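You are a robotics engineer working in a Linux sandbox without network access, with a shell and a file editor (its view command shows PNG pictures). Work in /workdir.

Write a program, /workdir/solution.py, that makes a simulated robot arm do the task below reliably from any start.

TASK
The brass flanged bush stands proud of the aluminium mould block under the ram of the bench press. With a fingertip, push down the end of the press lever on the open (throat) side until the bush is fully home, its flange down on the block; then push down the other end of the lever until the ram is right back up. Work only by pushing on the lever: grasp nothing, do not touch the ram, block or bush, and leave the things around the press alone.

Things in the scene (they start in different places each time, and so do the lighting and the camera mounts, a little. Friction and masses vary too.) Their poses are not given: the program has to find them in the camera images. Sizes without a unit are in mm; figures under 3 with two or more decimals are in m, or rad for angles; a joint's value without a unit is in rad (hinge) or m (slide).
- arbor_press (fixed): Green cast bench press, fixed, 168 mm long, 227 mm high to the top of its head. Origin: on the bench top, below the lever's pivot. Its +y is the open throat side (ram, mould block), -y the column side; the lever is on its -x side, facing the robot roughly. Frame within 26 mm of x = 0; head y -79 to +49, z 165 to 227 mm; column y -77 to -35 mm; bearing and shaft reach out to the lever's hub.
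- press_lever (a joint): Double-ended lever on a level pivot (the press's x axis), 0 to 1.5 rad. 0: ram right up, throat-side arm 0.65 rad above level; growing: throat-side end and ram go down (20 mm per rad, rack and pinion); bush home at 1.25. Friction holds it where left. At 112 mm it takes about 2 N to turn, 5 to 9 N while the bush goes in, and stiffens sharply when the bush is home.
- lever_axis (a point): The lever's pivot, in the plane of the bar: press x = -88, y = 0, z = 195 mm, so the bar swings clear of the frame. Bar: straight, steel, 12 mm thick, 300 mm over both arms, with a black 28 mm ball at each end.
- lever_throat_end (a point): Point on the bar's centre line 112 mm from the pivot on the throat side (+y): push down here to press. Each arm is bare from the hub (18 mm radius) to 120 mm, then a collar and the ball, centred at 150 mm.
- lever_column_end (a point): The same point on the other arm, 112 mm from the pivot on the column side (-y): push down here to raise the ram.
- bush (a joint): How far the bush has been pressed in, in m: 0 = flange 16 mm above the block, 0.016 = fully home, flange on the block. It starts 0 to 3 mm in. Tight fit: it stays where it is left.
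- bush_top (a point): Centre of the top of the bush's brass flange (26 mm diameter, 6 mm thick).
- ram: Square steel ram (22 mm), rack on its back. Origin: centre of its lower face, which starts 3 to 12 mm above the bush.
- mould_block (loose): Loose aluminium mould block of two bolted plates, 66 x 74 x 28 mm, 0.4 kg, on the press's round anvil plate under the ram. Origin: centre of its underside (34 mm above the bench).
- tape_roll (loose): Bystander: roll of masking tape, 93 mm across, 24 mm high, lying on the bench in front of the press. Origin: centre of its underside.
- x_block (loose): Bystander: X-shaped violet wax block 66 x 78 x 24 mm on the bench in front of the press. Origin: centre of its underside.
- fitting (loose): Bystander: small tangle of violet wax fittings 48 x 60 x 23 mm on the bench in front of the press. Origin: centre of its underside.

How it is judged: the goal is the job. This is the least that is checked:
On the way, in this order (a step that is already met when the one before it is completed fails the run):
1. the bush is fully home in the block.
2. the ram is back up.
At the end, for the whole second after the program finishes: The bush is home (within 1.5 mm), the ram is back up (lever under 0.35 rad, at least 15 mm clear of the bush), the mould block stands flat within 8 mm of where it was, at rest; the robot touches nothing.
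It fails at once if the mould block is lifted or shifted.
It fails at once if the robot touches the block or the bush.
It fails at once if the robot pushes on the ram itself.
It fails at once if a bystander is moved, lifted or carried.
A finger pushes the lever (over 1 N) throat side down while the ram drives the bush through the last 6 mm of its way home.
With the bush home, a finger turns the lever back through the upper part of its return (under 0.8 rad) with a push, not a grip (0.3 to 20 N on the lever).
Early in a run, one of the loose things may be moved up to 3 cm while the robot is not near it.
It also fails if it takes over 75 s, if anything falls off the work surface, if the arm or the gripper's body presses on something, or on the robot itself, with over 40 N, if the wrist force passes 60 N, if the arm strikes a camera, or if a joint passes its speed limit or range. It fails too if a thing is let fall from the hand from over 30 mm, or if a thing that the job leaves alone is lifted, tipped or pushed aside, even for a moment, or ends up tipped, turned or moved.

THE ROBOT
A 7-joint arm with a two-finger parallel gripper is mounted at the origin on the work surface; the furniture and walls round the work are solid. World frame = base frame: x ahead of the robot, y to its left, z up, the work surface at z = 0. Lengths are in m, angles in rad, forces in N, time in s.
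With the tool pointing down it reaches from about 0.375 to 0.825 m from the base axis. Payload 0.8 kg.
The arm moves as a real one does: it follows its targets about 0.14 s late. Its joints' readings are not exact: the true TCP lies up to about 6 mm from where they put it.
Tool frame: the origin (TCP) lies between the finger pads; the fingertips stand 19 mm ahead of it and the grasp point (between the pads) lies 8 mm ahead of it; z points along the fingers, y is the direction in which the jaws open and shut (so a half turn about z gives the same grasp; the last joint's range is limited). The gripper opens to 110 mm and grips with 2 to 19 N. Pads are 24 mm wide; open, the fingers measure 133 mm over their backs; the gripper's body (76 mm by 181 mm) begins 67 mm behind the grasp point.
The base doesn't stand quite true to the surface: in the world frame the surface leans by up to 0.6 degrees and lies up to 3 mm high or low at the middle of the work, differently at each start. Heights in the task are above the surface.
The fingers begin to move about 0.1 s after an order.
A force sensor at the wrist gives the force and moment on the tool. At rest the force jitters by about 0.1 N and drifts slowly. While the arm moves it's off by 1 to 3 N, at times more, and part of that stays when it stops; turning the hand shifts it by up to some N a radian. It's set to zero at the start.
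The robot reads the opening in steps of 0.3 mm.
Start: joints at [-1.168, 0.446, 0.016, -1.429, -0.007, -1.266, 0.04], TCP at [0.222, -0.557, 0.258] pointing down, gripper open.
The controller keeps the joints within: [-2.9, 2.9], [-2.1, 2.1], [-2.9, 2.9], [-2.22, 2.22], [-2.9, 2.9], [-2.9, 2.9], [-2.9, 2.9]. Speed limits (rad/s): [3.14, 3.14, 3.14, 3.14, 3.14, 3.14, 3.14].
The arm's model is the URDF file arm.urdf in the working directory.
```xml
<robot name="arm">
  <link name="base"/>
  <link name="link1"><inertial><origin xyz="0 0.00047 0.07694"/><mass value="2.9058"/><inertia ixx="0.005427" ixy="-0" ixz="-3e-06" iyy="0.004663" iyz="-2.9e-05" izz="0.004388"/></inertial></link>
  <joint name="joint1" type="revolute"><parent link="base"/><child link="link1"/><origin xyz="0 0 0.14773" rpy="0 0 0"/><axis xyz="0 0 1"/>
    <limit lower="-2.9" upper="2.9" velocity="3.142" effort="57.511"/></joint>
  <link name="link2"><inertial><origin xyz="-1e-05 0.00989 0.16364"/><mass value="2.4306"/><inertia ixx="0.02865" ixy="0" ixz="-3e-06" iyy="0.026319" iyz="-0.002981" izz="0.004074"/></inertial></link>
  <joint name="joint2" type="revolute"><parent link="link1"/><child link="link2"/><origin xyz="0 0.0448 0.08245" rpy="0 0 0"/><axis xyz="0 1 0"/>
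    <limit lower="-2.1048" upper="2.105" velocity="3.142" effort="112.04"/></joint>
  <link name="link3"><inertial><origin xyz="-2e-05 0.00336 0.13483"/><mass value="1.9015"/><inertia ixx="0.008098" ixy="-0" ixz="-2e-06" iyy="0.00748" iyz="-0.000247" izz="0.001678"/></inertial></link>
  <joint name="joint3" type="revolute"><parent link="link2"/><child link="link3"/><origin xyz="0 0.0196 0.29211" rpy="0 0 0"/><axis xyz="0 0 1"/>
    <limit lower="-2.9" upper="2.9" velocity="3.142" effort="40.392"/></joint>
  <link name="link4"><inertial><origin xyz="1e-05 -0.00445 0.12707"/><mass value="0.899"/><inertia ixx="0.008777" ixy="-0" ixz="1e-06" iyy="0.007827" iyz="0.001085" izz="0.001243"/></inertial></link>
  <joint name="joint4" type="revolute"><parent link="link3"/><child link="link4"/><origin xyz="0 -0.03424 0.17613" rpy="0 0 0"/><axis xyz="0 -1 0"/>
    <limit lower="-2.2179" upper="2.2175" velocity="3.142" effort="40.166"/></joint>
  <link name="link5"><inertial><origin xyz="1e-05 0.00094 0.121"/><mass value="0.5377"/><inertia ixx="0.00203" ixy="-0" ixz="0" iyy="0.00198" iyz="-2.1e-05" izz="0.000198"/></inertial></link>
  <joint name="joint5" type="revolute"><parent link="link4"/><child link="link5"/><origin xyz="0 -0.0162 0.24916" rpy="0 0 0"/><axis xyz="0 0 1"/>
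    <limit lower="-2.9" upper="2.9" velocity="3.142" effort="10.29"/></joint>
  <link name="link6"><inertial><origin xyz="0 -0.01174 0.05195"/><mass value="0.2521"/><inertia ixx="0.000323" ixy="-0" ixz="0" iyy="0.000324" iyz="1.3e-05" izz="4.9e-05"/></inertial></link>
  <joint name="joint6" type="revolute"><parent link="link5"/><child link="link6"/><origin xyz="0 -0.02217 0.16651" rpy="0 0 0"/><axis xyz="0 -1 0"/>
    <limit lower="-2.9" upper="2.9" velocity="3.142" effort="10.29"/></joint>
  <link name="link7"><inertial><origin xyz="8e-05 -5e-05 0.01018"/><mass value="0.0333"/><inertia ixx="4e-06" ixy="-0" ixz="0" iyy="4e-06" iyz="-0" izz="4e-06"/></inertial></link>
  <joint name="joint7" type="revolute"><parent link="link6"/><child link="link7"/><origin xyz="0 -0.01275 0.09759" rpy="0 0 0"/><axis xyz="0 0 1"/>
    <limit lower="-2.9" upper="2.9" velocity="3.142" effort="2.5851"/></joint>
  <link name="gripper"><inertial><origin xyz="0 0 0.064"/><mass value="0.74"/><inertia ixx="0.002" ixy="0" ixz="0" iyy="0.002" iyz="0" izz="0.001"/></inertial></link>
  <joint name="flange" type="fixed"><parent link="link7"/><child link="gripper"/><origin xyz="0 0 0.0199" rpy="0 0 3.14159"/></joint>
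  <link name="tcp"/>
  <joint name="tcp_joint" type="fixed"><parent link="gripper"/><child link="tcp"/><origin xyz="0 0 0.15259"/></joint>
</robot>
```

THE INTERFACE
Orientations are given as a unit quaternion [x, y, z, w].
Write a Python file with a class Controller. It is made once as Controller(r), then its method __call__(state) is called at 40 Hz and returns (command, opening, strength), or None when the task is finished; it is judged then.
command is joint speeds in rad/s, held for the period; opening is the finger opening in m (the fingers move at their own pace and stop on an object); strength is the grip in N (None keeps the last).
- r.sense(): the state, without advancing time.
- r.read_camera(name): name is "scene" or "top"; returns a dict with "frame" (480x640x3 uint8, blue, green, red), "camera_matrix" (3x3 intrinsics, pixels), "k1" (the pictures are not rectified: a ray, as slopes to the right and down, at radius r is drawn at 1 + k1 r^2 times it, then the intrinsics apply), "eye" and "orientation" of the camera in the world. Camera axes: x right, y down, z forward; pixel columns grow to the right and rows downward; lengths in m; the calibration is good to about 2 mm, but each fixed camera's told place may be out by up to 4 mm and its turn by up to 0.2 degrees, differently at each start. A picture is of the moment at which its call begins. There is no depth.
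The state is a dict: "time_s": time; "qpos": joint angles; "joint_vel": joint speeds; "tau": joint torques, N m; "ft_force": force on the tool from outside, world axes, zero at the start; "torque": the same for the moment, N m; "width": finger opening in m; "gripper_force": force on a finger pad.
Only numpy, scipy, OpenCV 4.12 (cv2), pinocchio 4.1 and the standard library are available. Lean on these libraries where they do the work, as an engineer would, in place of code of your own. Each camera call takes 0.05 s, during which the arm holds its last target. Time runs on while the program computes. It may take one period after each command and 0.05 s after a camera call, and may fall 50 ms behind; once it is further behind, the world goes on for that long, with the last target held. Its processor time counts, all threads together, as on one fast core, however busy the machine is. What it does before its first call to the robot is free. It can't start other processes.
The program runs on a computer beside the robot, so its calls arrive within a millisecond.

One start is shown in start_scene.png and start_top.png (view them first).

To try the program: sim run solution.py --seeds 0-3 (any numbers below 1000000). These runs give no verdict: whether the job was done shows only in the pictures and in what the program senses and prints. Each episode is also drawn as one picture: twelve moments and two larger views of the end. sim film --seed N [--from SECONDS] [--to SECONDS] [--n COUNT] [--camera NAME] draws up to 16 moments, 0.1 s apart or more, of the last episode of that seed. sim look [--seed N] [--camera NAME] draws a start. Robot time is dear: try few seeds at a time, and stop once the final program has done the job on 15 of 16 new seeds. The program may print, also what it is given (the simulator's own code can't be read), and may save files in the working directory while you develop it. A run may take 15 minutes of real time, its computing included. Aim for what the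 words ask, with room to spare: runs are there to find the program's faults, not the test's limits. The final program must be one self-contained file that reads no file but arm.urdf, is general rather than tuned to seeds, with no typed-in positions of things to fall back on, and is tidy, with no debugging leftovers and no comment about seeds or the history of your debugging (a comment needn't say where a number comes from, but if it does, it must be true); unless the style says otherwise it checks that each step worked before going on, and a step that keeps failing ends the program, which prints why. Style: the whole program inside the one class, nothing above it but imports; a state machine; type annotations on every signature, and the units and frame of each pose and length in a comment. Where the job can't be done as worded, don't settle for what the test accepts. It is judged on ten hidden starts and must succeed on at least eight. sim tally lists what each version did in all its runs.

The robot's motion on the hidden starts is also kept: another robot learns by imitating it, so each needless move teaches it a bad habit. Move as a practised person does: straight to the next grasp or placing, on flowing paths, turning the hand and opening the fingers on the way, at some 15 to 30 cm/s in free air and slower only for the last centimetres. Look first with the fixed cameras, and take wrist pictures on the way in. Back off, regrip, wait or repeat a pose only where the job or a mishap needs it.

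View /workdir/start_scene.png

View /workdir/start_top.png

```bash
cd /workdir; ls -la; cat arm.urdf | head -50; sim --help; sim run --help; sim look --help; sim film --help; nproc; python -V
```

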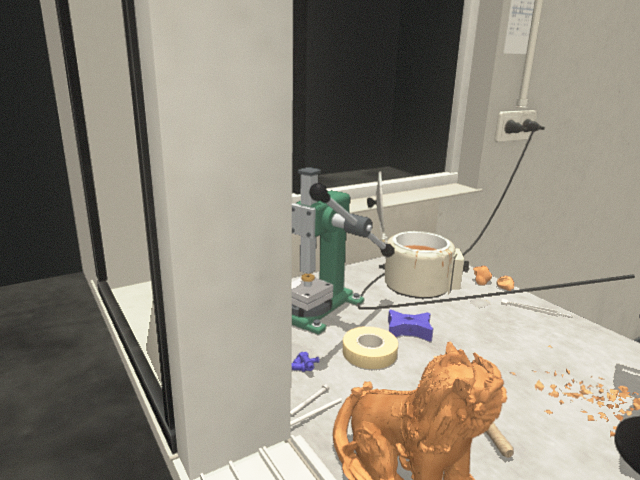

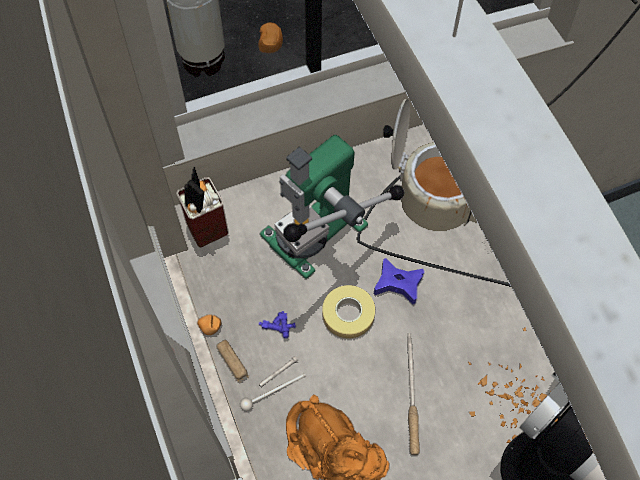

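```text
total 1068
drwxr-xr-x  3 agent agent   4096 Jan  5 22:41 .
drwxr-xr-x 23 root  root    4096 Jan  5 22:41 ..
-rw-r--r--  1 agent agent   3439 Jan  1  1970 arm.urdf
drwxr-xr-x  2 agent agent   4096 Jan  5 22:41 pics
-rw-r--r--  1 agent agent 522289 Jan  1  1970 start_scene.png
-rw-r--r--  1 agent agent 551386 Jan  1  1970 start_top.png
<robot name="arm">
  <link name="base"/>
  <link name="link1"><inertial><origin xyz="0 0.00047 0.07694"/><mass value="2.9058"/><inertia ixx="0.005427" ixy="-0" ixz="-3e-06" iyy="0.004663" iyz="-2.9e-05" izz="0.004388"/></inertial></link>
  <joint name="joint1" type="revolute"><parent link="base"/><child link="link1"/><origin xyz="0 0 0.14773" rpy="0 0 0"/><axis xyz="0 0 1"/>
    <limit lower="-2.9" upper="2.9" velocity="3.142" effort="57.511"/></joint>
  <link name="link2"><inertial><origin xyz="-1e-05 0.00989 0.16364"/><mass value="2.4306"/><inertia ixx="0.02865" ixy="0" ixz="-3e-06" iyy="0.026319" iyz="-0.002981" izz="0.004074"/></inertial></link>
  <joint name="joint2" type="revolute"><parent link="link1"/><child link="link2"/><origin xyz="0 0.0448 0.08245" rpy="0 0 0"/><axis xyz="0 1 0"/>
    <limit lower="-2.1048" upper="2.105" velocity="3.142" effort="112.04"/></joint>
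  <link name="link3"><inertial><origin xyz="-2e-05 0.00336 0.13483"/><mass value="1.9015"/><inertia ixx="0.008098" ixy="-0" ixz="-2e-06" iyy="0.00748" iyz="-0.000247" izz="0.001678"/></inertial></link>
  <joint name="joint3" type="revolute"><parent link="link2"/><child link="link3"/><origin xyz="0 0.0196 0.29211" rpy="0 0 0"/><axis xyz="0 0 1"/>
    <limit lower="-2.9" upper="2.9" velocity="3.142" effort="40.392"/></joint>
  <link name="link4"><inertial><origin xyz="1e-05 -0.00445 0.12707"/><mass value="0.899"/><inertia ixx="0.008777" ixy="-0" ixz="1e-06" iyy="0.007827" iyz="0.001085" izz="0.001243"/></inertial></link>
  <joint name="joint4" type="revolute"><parent link="link3"/><child link="link4"/><origin xyz="0 -0.03424 0.17613" rpy="0 0 0"/><axis xyz="0 -1 0"/>
    <limit lower="-2.2179" upper="2.2175" velocity="3.142" effort="40.166"/></joint>
  <link name="link5"><inertial><origin xyz="1e-05 0.00094 0.121"/><mass value="0.5377"/><inertia ixx="0.00203" ixy="-0" ixz="0" iyy="0.00198" iyz="-2.1e-05" izz="0.000198"/></inertial></link>
  <joint name="joint5" type="revolute"><parent link="link4"/><child link="link5"/><origin xyz="0 -0.0162 0.24916" rpy="0 0 0"/><axis xyz="0 0 1"/>
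    <limit lower="-2.9" upper="2.9" velocity="3.142" effort="10.29"/></joint>
  <link name="link6"><inertial><origin xyz="0 -0.01174 0.05195"/><mass value="0.2521"/><inertia ixx="0.000323" ixy="-0" ixz="0" iyy="0.000324" iyz="1.3e-05" izz="4.9e-05"/></inertial></link>
  <joint name="joint6" type="revolute"><parent link="link5"/><child link="link6"/><origin xyz="0 -0.02217 0.16651" rpy="0 0 0"/><axis xyz="0 -1 0"/>
    <limit lower="-2.9" upper="2.9" velocity="3.142" effort="10.29"/></joint>
  <link name="link7"><inertial><origin xyz="8e-05 -5e-05 0.01018"/><mass value="0.0333"/><inertia ixx="4e-06" ixy="-0" ixz="0" iyy="4e-06" iyz="-0" izz="4e-06"/></inertial></link>
  <joint name="joint7" type="revolute"><parent link="link6"/><child link="link7"/><origin xyz="0 -0.01275 0.09759" rpy="0 0 0"/><axis xyz="0 0 1"/>
    <limit lower="-2.9" upper="2.9" velocity="3.142" effort="2.5851"/></joint>
  <link name="gripper"><inertial><origin xyz="0 0 0.064"/><mass value="0.74"/><inertia ixx="0.002" ixy="0" ixz="0" iyy="0.002" iyz="0" izz="0.001"/></inertial></link>
  <joint name="flange" type="fixed"><parent link="link7"/><child link="gripper"/><origin xyz="0 0 0.0199" rpy="0 0 3.14159"/></joint>
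  <link name="tcp"/>
  <joint name="tcp_joint" type="fixed"><parent link="gripper"/><child link="tcp"/><origin xyz="0 0 0.15259"/></joint>
</robot>usage: sim [-h] {run,look,film,tally} ...

positional arguments:
  {run,look,film,tally}

options:
  -h, --help            show this help message and exit
usage: sim run [-h] [--seeds SEEDS] [--film] program

positional arguments:
  program

options:
  -h, --help     show this help message and exit
  --seeds SEEDS
  --film
usage: sim look [-h] [--seed SEED] [--camera CAMERA]

options:
  -h, --help       show this help message and exit
  --seed SEED
  --camera CAMERA
usage: sim film [-h] [--seed SEED] [--from START] [--to STOP] [--n N]
                [--camera CAMERA]

options:
  -h, --help       show this help message and exit
  --seed SEED
  --from START
  --to STOP
  --n N
  --camera CAMERA
4
Python 3.13.15
```

```bash
cd /workdir; sim look --seed 1; sim look --seed 2 --camera top; ls pics; mkdir -p data
cat > grab.py <<'E'
import numpy as np, pickle, time, os
class Controller:
    def __init__(s,r):
        d={n:r.read_camera(n) for n in ("scene","top")}
        d['state']=r.sense()
        k=len(os.listdir('/workdir/data'))
        pickle.dump(d,open('/workdir/data/%d.pkl'%time.time_ns(),'wb'))
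        for n in ("scene","top"): print({a:b for a,b in d[n].items() if a!='frame'})
        print(d['state'])
    def __call__(s,st): return None
E
sim run grab.py --seeds 0-3; ls data pics; sim tally
```

```text
picture: /workdir/pics/look_1.png
picture: /workdir/pics/look_2.png
look_1.png
look_2.png
seed 0: ran (1.4 s)
  peaks (forces smoothed over 0.04 s; joint_speed as a share of its limit): {'wrist_N': 0.09, 'joint_speed': 0.0}
  printed:
    {'camera_matrix': array([[497.65065829,   0.        , 324.15889283],
           [  0.        , 497.65065829, 236.15437658],
           [  0.        ,   0.        ,   1.        ]]), 'k1': 0.018312726442193717, 'eye': array([-0.18527288,  0.62817853,  0.45162968]), 'orientation': array([-0.37424875,  0.72893908, -0.50111841,  0.27832719])}
    {'camera_matrix': array([[802.97263435,   0.        , 311.792807  ],
           [  0.        , 802.97263435, 230.69713465],
           [  0.        ,   0.        ,   1.        ]]), 'k1': -0.3219839134105879, 'eye': array([-0.06547561,  0.45981431,  1.3371315 ]), 'orientation': array([-0.53595187,  0.81017887, -0.19745911,  0.13181685])}
    {'time_s': 0.1, 'qpos': array([-1.16778501,  0.44683377,  0.01566683, -1.4300943 , -0.00681746,
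           -1.2661842 ,  0.04039637]), 'joint_vel': array([ 6.50600004e-04,  5.50489490e-04,  4.19405264e-04,  1.84395040e-04,
            6.08101064e-04, -9.37299602e-05,  1.05069277e-04]), 'tau': array([ -0.08078186, -21.36986644,  -0.53993128,   9.10981741,
            -0.35748818,  -0.05068549,  -0.02161048]), 'ft_force': array([-0.00706558, -0.05667599,  0.03766265]), 'torque': array([ 0.00024733, -0.00446992, -0.00584608]), 'gripper_force': 0.0, 'width': 0.10989}
seed 1: ran (1.4 s)
  peaks (forces smoothed over 0.04 s; joint_speed as a share of its limit): {'wrist_N': 0.01, 'joint_speed': 0.0}
  printed:
    {'camera_matrix': array([[497.65065829,   0.        , 324.15889283],
           [  0.        , 497.65065829, 236.15437658],
           [  0.        ,   0.        ,   1.        ]]), 'k1': 0.018312726442193717, 'eye': array([-0.16628881,  0.64873433,  0.45612419]), 'orientation': array([-0.39715748,  0.7194735 , -0.49893314,  0.27511734])}
    {'camera_matrix': array([[802.97263435,   0.        , 311.792807  ],
           [  0.        , 802.97263435, 230.69713465],
           [  0.        ,   0.        ,   1.        ]]), 'k1': -0.3219839134105879, 'eye': array([-0.05242659,  0.45653642,  1.33428601]), 'orientation': array([-0.51239326,  0.82849796, -0.1905296 ,  0.1214197 ])}
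    {'time_s': 0.1, 'qpos': array([-1.16781913,  0.44684016,  0.01565513, -1.43007719, -0.00684322,
           -1.26618205,  0.04040347]), 'joint_vel': array([ 0.001414  ,  0.00124469,  0.00047519,  0.00030334, -0.00022311,
            0.00013493,  0.00010802]), 'tau': array([  0.17272143, -17.02172811,  -0.44079972,   6.93347916,
            -0.2471979 ,  -0.04843425,   0.03579795]), 'ft_force': array([ 0.10314727, -0.0108674 ,  0.03565362]), 'torque': array([ 0.00047575,  0.00037746, -0.00546672]), 'gripper_force': 0.0, 'width': 0.10989}
seed 2: ran (1.4 s)
  peaks (forces smoothed over 0.04 s; joint_speed as a share of its limit): {'wrist_N': 0.01, 'joint_speed': 0.0}
  printed:
    {'camera_matrix': array([[497.65065829,   0.        , 324.15889283],
           [  0.        , 497.65065829, 236.15437658],
           [  0.        ,   0.        ,   1.        ]]), 'k1': 0.018312726442193717, 'eye': array([-0.19017965,  0.62560036,  0.45818737]), 'orientation': array([-0.3911506 ,  0.72347462, -0.49917936,  0.27277399])}
    {'camera_matrix': array([[802.97263435,   0.        , 311.792807  ],
           [  0.        , 802.97263435, 230.69713465],
           [  0.        ,   0.        ,   1.        ]]), 'k1': -0.3219839134105879, 'eye': array([-0.08132567,  0.43982586,  1.35672497]), 'orientation': array([-0.52324804,  0.81990615, -0.1895983 ,  0.13423069])}
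    {'time_s': 0.1, 'qpos': array([-1.16780584,  0.44682676,  0.01567054, -1.43008626, -0.00680599,
           -1.26616766,  0.04039523]), 'joint_vel': array([-6.67521060e-05,  4.67417779e-04,  6.43503302e-05, -7.07109199e-04,
           -6.04479573e-04,  1.31800492e-03, -8.65929248e-04]), 'tau': array([ 2.09064348e-02, -1.69677467e+01, -6.37125153e-01,  9.14105304e+00,
           -2.83030267e-01,  7.52234101e-03, -2.87017480e-02]), 'ft_force': array([ 0.04642369, -0.02426474, -0.10990728]), 'torque': array([ 0.00271101, -0.00292311, -0.00726207]), 'gripper_force': 0.0, 'width': 0.10989}
seed 3: ran (1.4 s)
  peaks (forces smoothed over 0.04 s; joint_speed as a share of its limit): {'wrist_N': 0.01, 'joint_speed': 0.0}
  printed:
    {'camera_matrix': array([[497.65065829,   0.        , 324.15889283],
           [  0.        , 497.65065829, 236.15437658],
           [  0.        ,   0.        ,   1.        ]]), 'k1': 0.018312726442193717, 'eye': array([-0.18500394,  0.63868401,  0.45345116]), 'orientation': array([-0.40133902,  0.71186661, -0.50656209,  0.27489591])}
    {'camera_matrix': array([[802.97263435,   0.        , 311.792807  ],
           [  0.        , 802.97263435, 230.69713465],
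           [  0.        ,   0.        ,   1.        ]]), 'k1': -0.3219839134105879, 'eye': array([-0.07684134,  0.44480604,  1.34484559]), 'orientation': array([-0.53070158,  0.81476466, -0.19285818,  0.13160585])}
    {'time_s': 0.1, 'qpos': array([-1.16778782,  0.44684917,  0.0156671 , -1.43007923, -0.00681521,
           -1.2661771 ,  0.04040396]), 'joint_vel': array([-0.00051685,  0.00031985,  0.00075509,  0.00012682,  0.00017401,
           -0.0013175 , -0.00064555]), 'tau': array([ -0.19092539, -17.13544881,  -0.63396371,   9.08489778,
            -0.31072382,   0.05021343,  -0.06654967]), 'ft_force': array([-0.04400089, -0.01129404, -0.02822287]), 'torque': array([ 0.00010272, -0.00272329, -0.00249313]), 'gripper_force': 0.0, 'width': 0.10989}
4 run
data:
1799214458650346623.pkl
1799214459340393202.pkl
1799214460524716594.pkl
1799214460628699354.pkl

pics:
look_1.png
look_2.png
version 1, grab.py: 4 runs, on seeds 0-3; peak wrist force 0 N, highest fall 0 mm, largest shift of a thing to be left alone 0 mm
The program as it stands hasn't run.
```

View /workdir/pics/look_1.png

View /workdir/pics/look_2.png

```bash
cd /workdir; ls -R . ; python -c "
import cv2
for i in (1,2): print(cv2.imread(f'pics/look_{i}.png').shape)"
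```

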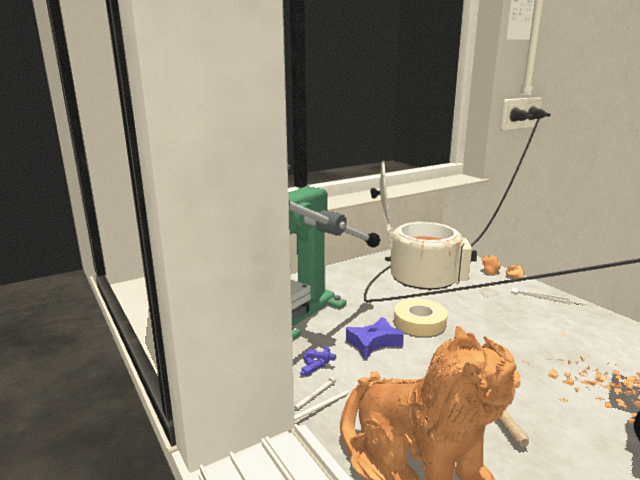

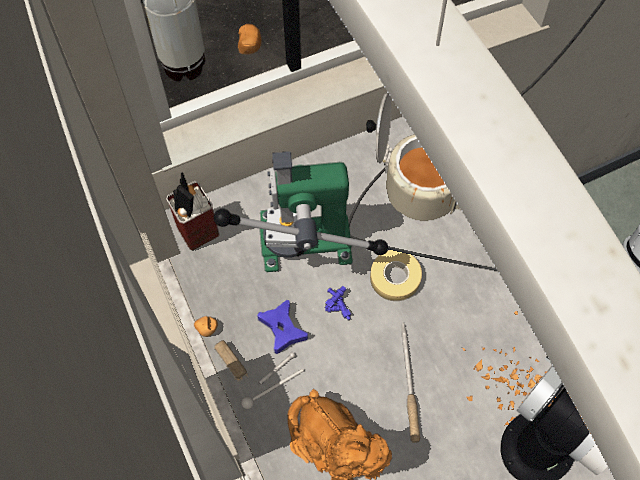

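```text
.:
arm.urdf
data
grab.py
pics
start_scene.png
start_top.png

./data:
1799214458650346623.pkl
1799214459340393202.pkl
1799214460524716594.pkl
1799214460628699354.pkl

./pics:
look_1.png
look_2.png
(480, 640, 3)
(480, 640, 3)
```

```bash
cd /workdir; mkdir -p looks; for s in $(seq 0 23); do for c in top scene; do sim look --seed $s --camera $c >/dev/null; cp pics/look_$s.png looks/${c}_$s.png; done; done; rm pics/look_*
python -c "
import cv2,numpy as np
for c,(x0,x1,y0,y1) in dict(top=(170,470,90,330),scene=(230,530,130,370)).items():
    ims=[cv2.imread(f'looks/{c}_{s}.png')[y0:y1,x0:x1] for s in range(24)]
    cv2.imwrite(f'm_{c}.png',np.vstack([np.hstack(ims[i*6:i*6+6]) for i in range(4)]))
"
```

View /workdir/m_top.png

View /workdir/m_scene.png

```text
cp: cannot stat 'pics/look_0.png': No such file or directory
cp: cannot stat 'pics/look_0.png': No such file or directory
[ WARN:0@0.011] global loadsave.cpp:275 findDecoder imread_('looks/top_0.png'): can't open/read file: check file path/integrity
Traceback (most recent call last):
  File "<string>", line 4, in <module>
    ims=[cv2.imread(f'looks/{c}_{s}.png')[y0:y1,x0:x1] for s in range(24)]
         ~~~~~~~~~~~~~~~~~~~~~~~~~~~~~~~~^^^^^^^^^^^^^
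TypeError: 'NoneType' object is not subscriptable
```

```text
The path /workdir/m_top.png does not exist. Please provide a valid path.
```

```text
The path /workdir/m_scene.png does not exist. Please provide a valid path.
```

```bash
cd /workdir; ls looks pics; md5sum looks/* | sort | head -8; sim look --seed 5 --camera top
```

```text
looks:
scene_1.png
scene_10.png
scene_11.png
scene_12.png
scene_13.png
scene_14.png
scene_15.png
scene_16.png
scene_17.png
scene_18.png
scene_19.png
scene_2.png
scene_20.png
scene_21.png
scene_22.png
scene_23.png
scene_3.png
scene_4.png
scene_5.png
scene_6.png
scene_7.png
scene_8.png
scene_9.png
top_1.png
top_10.png
top_11.png
top_12.png
top_13.png
top_14.png
top_15.png
top_16.png
top_17.png
top_18.png
top_19.png
top_2.png
top_20.png
top_21.png
top_22.png
top_23.png
top_3.png
top_4.png
top_5.png
top_6.png
top_7.png
top_8.png
top_9.png

pics:
033ac6a2b09d0c9d8b5acedd9ad84923  looks/scene_12.png
033ac6a2b09d0c9d8b5acedd9ad84923  looks/top_12.png
0911ac241b5f1c2faff3bba8821ee764  looks/scene_2.png
0911ac241b5f1c2faff3bba8821ee764  looks/scene_7.png
0911ac241b5f1c2faff3bba8821ee764  looks/top_2.png
0911ac241b5f1c2faff3bba8821ee764  looks/top_7.png
0accf2810a88d4cdfbf6f39ea936aeaf  looks/scene_9.png
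0accf2810a88d4cdfbf6f39ea936aeaf  looks/top_9.png
picture: /workdir/pics/look_51.png
```

```bash
cd /workdir; rm looks/*; for s in $(seq 0 23); do for c in top scene; do p=$(sim look --seed $s --camera $c | awk '{print $2}'); cp $p looks/${c}_$s.png; done; done
python -c "
import cv2,numpy as np
for c,(x0,x1,y0,y1) in dict(top=(170,470,90,330),scene=(230,530,130,370)).items():
    ims=[cv2.imread(f'looks/{c}_{s}.png')[y0:y1,x0:x1] for s in range(24)]
    cv2.imwrite(f'm_{c}.png',np.vstack([np.hstack(ims[i*6:i*6+6]) for i in range(4)]))
"
```

View /workdir/m_top.png

View /workdir/m_scene.png

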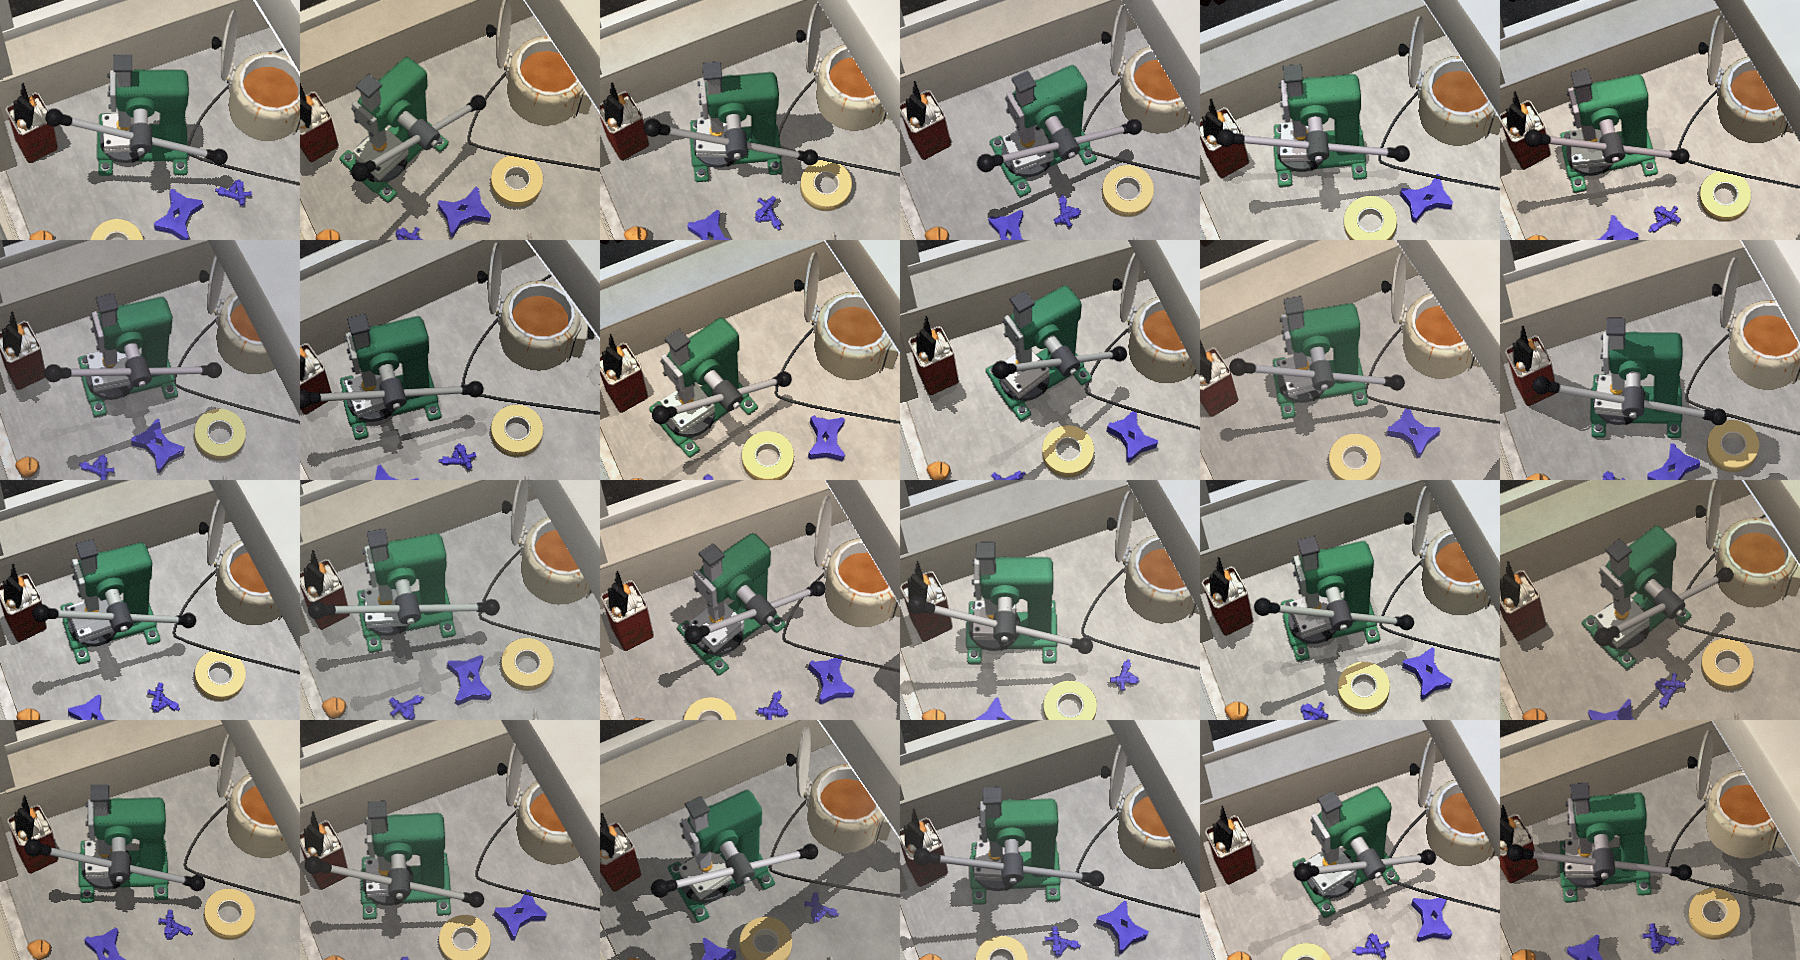

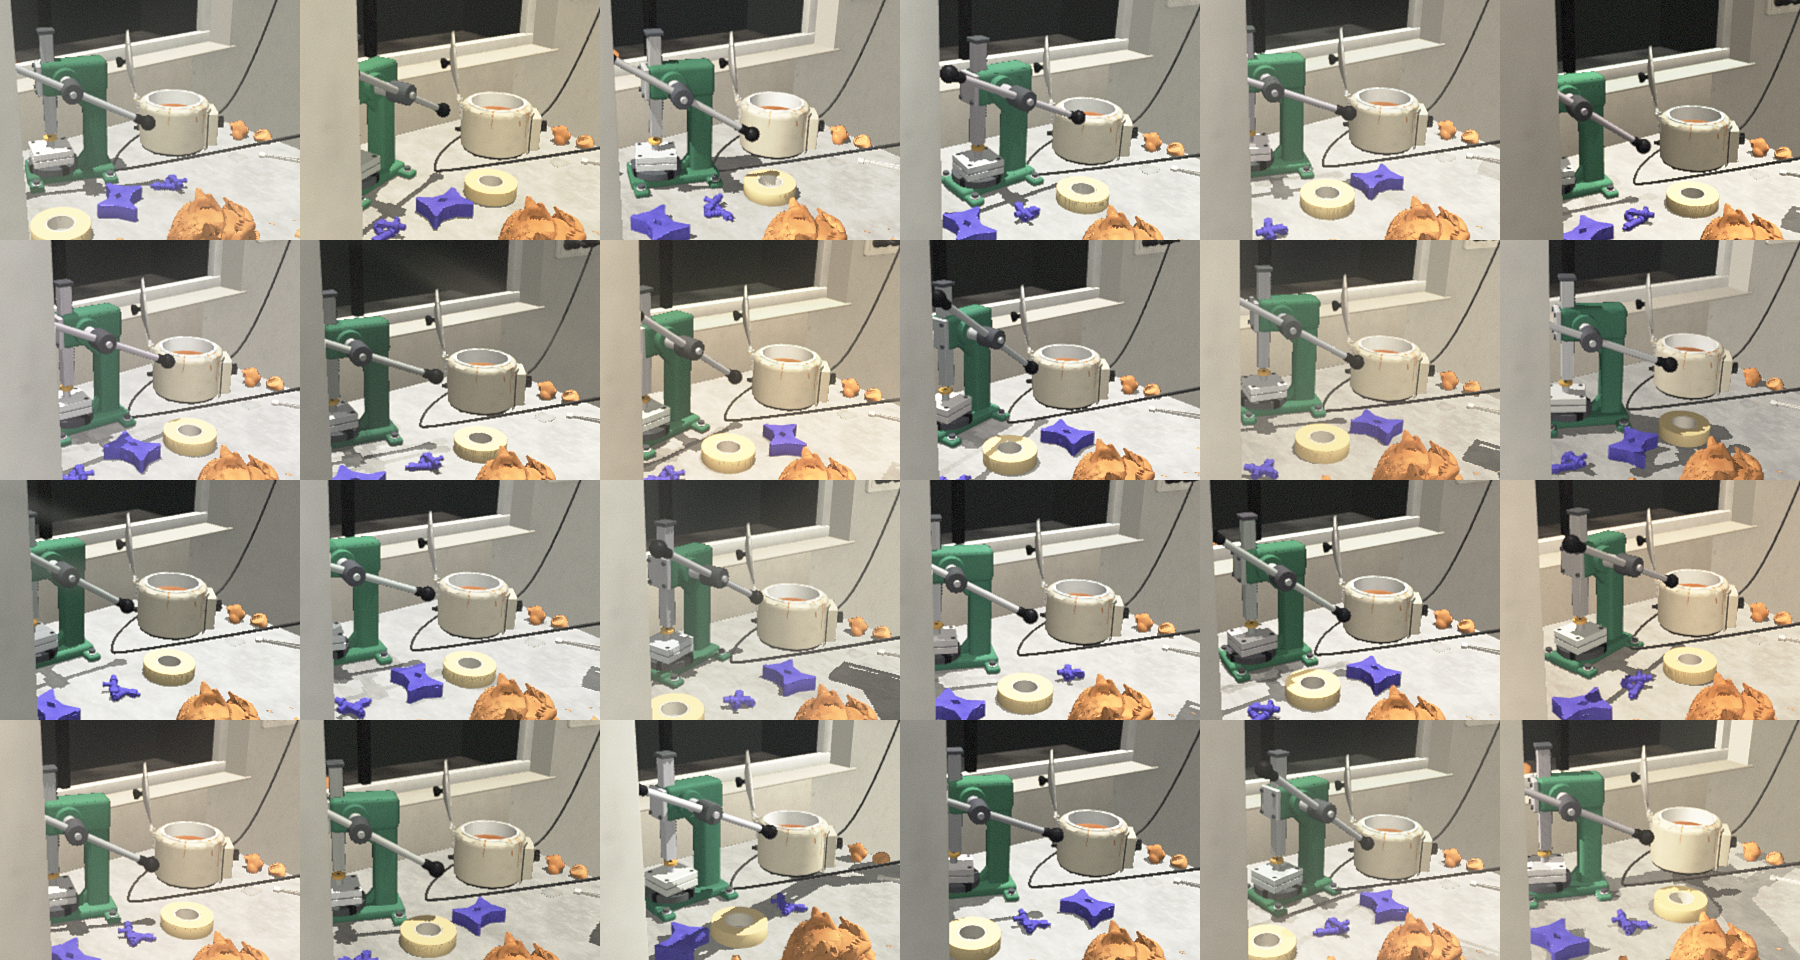

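```bash
cd /workdir; cat > util.py <<'E'
import numpy as np, pickle, glob, cv2
from scipy.spatial.transform import Rotation as R
D=[pickle.load(open(f,'rb')) for f in sorted(glob.glob('data/*.pkl'))]
def ray(c,uv):
    p=cv2.undistortPoints(np.array([[uv]],float),c['camera_matrix'],np.array([c['k1'],0,0,0]))[0,0]
    d=R.from_quat(c['orientation']).apply([*p,1]);return d/np.linalg.norm(d)
def atz(c,uv,z):
    d=ray(c,uv);return c['eye']+d*(z-c['eye'][2])/d[2]
def tri(d,ut,us):
    A=0;b=0;L=[]
    for c,u in((d['top'],ut),(d['scene'],us)):
        r=ray(c,u);M=np.eye(3)-np.outer(r,r);A=A+M;b=b+M@c['eye'];L.append((M,c['eye']))
    p=np.linalg.solve(A,b);return p.round(4),round(np.linalg.norm(L[0][0]@(p-L[0][1]))*2,4)
def proj(c,P):
    q=R.from_quat(c['orientation']).inv().apply(np.atleast_2d(P)-c['eye']);s=q[:,:2]/q[:,2:]
    s=s*(1+c['k1']*(s**2).sum(1,keepdims=True));K=c['camera_matrix'];return s*K[0,0]+K[:2,2]
E
python -c "
from util import *
for i,d in enumerate(D):
    print(i,d['top']['eye'],[ (s,np.abs(cv2.imread(f'looks/top_{s}.png').astype(int)-d['top']['frame']).mean().round(1)) for s in range(4)])
d=[d for d in D if abs(d['top']['eye'][0]+0.0768)<1e-3][0]
a=cv2.resize(d['top']['frame'][130:310,220:440],None,fx=4,fy=4,interpolation=cv2.INTER_CUBIC)
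b=cv2.resize(d['scene']['frame'][150:330,250:470],None,fx=4,fy=4,interpolation=cv2.INTER_CUBIC)
cv2.imwrite('z.png',np.hstack([a,b]))
ims=[]
for n in ('top','scene'):
    im=cv2.resize(d[n]['frame'],None,fx=1.5,fy=1.5)
    for x in np.arange(0,1.01,.1):
        for y in np.arange(-.4,.71,.1):
            P=np.array([x,y,0]);q=R.from_quat(d[n]['orientation']).inv().apply(P-d[n]['eye'])
            if q[2]<.1 or np.hypot(*q[:2])/q[2]>.8: continue
            u=(proj(d[n],P)[0]*1.5).astype(int);cv2.circle(im,tuple(u),2,(0,0,255),-1);cv2.putText(im,'%d,%d'%(round(x*10),round(y*10)),tuple(u),0,.35,(255,0,0))
    ims.append(im)
cv2.imwrite('g.png',np.hstack(ims))
"
```

View /workdir/z.png

View /workdir/g.png

```text
0 [-0.05242659  0.45653642  1.33428601] [(0, np.float64(34.1)), (1, np.float64(2.9)), (2, np.float64(37.1)), (3, np.float64(29.6))]
1 [-0.08132567  0.43982586  1.35672497] [(0, np.float64(37.1)), (1, np.float64(37.1)), (2, np.float64(2.8)), (3, np.float64(22.7))]
2 [-0.07684134  0.44480604  1.34484559] [(0, np.float64(32.4)), (1, np.float64(29.6)), (2, np.float64(22.7)), (3, np.float64(2.8))]
3 [-0.06547561  0.45981431  1.3371315 ] [(0, np.float64(2.8)), (1, np.float64(34.0)), (2, np.float64(37.1)), (3, np.float64(32.4))]
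```

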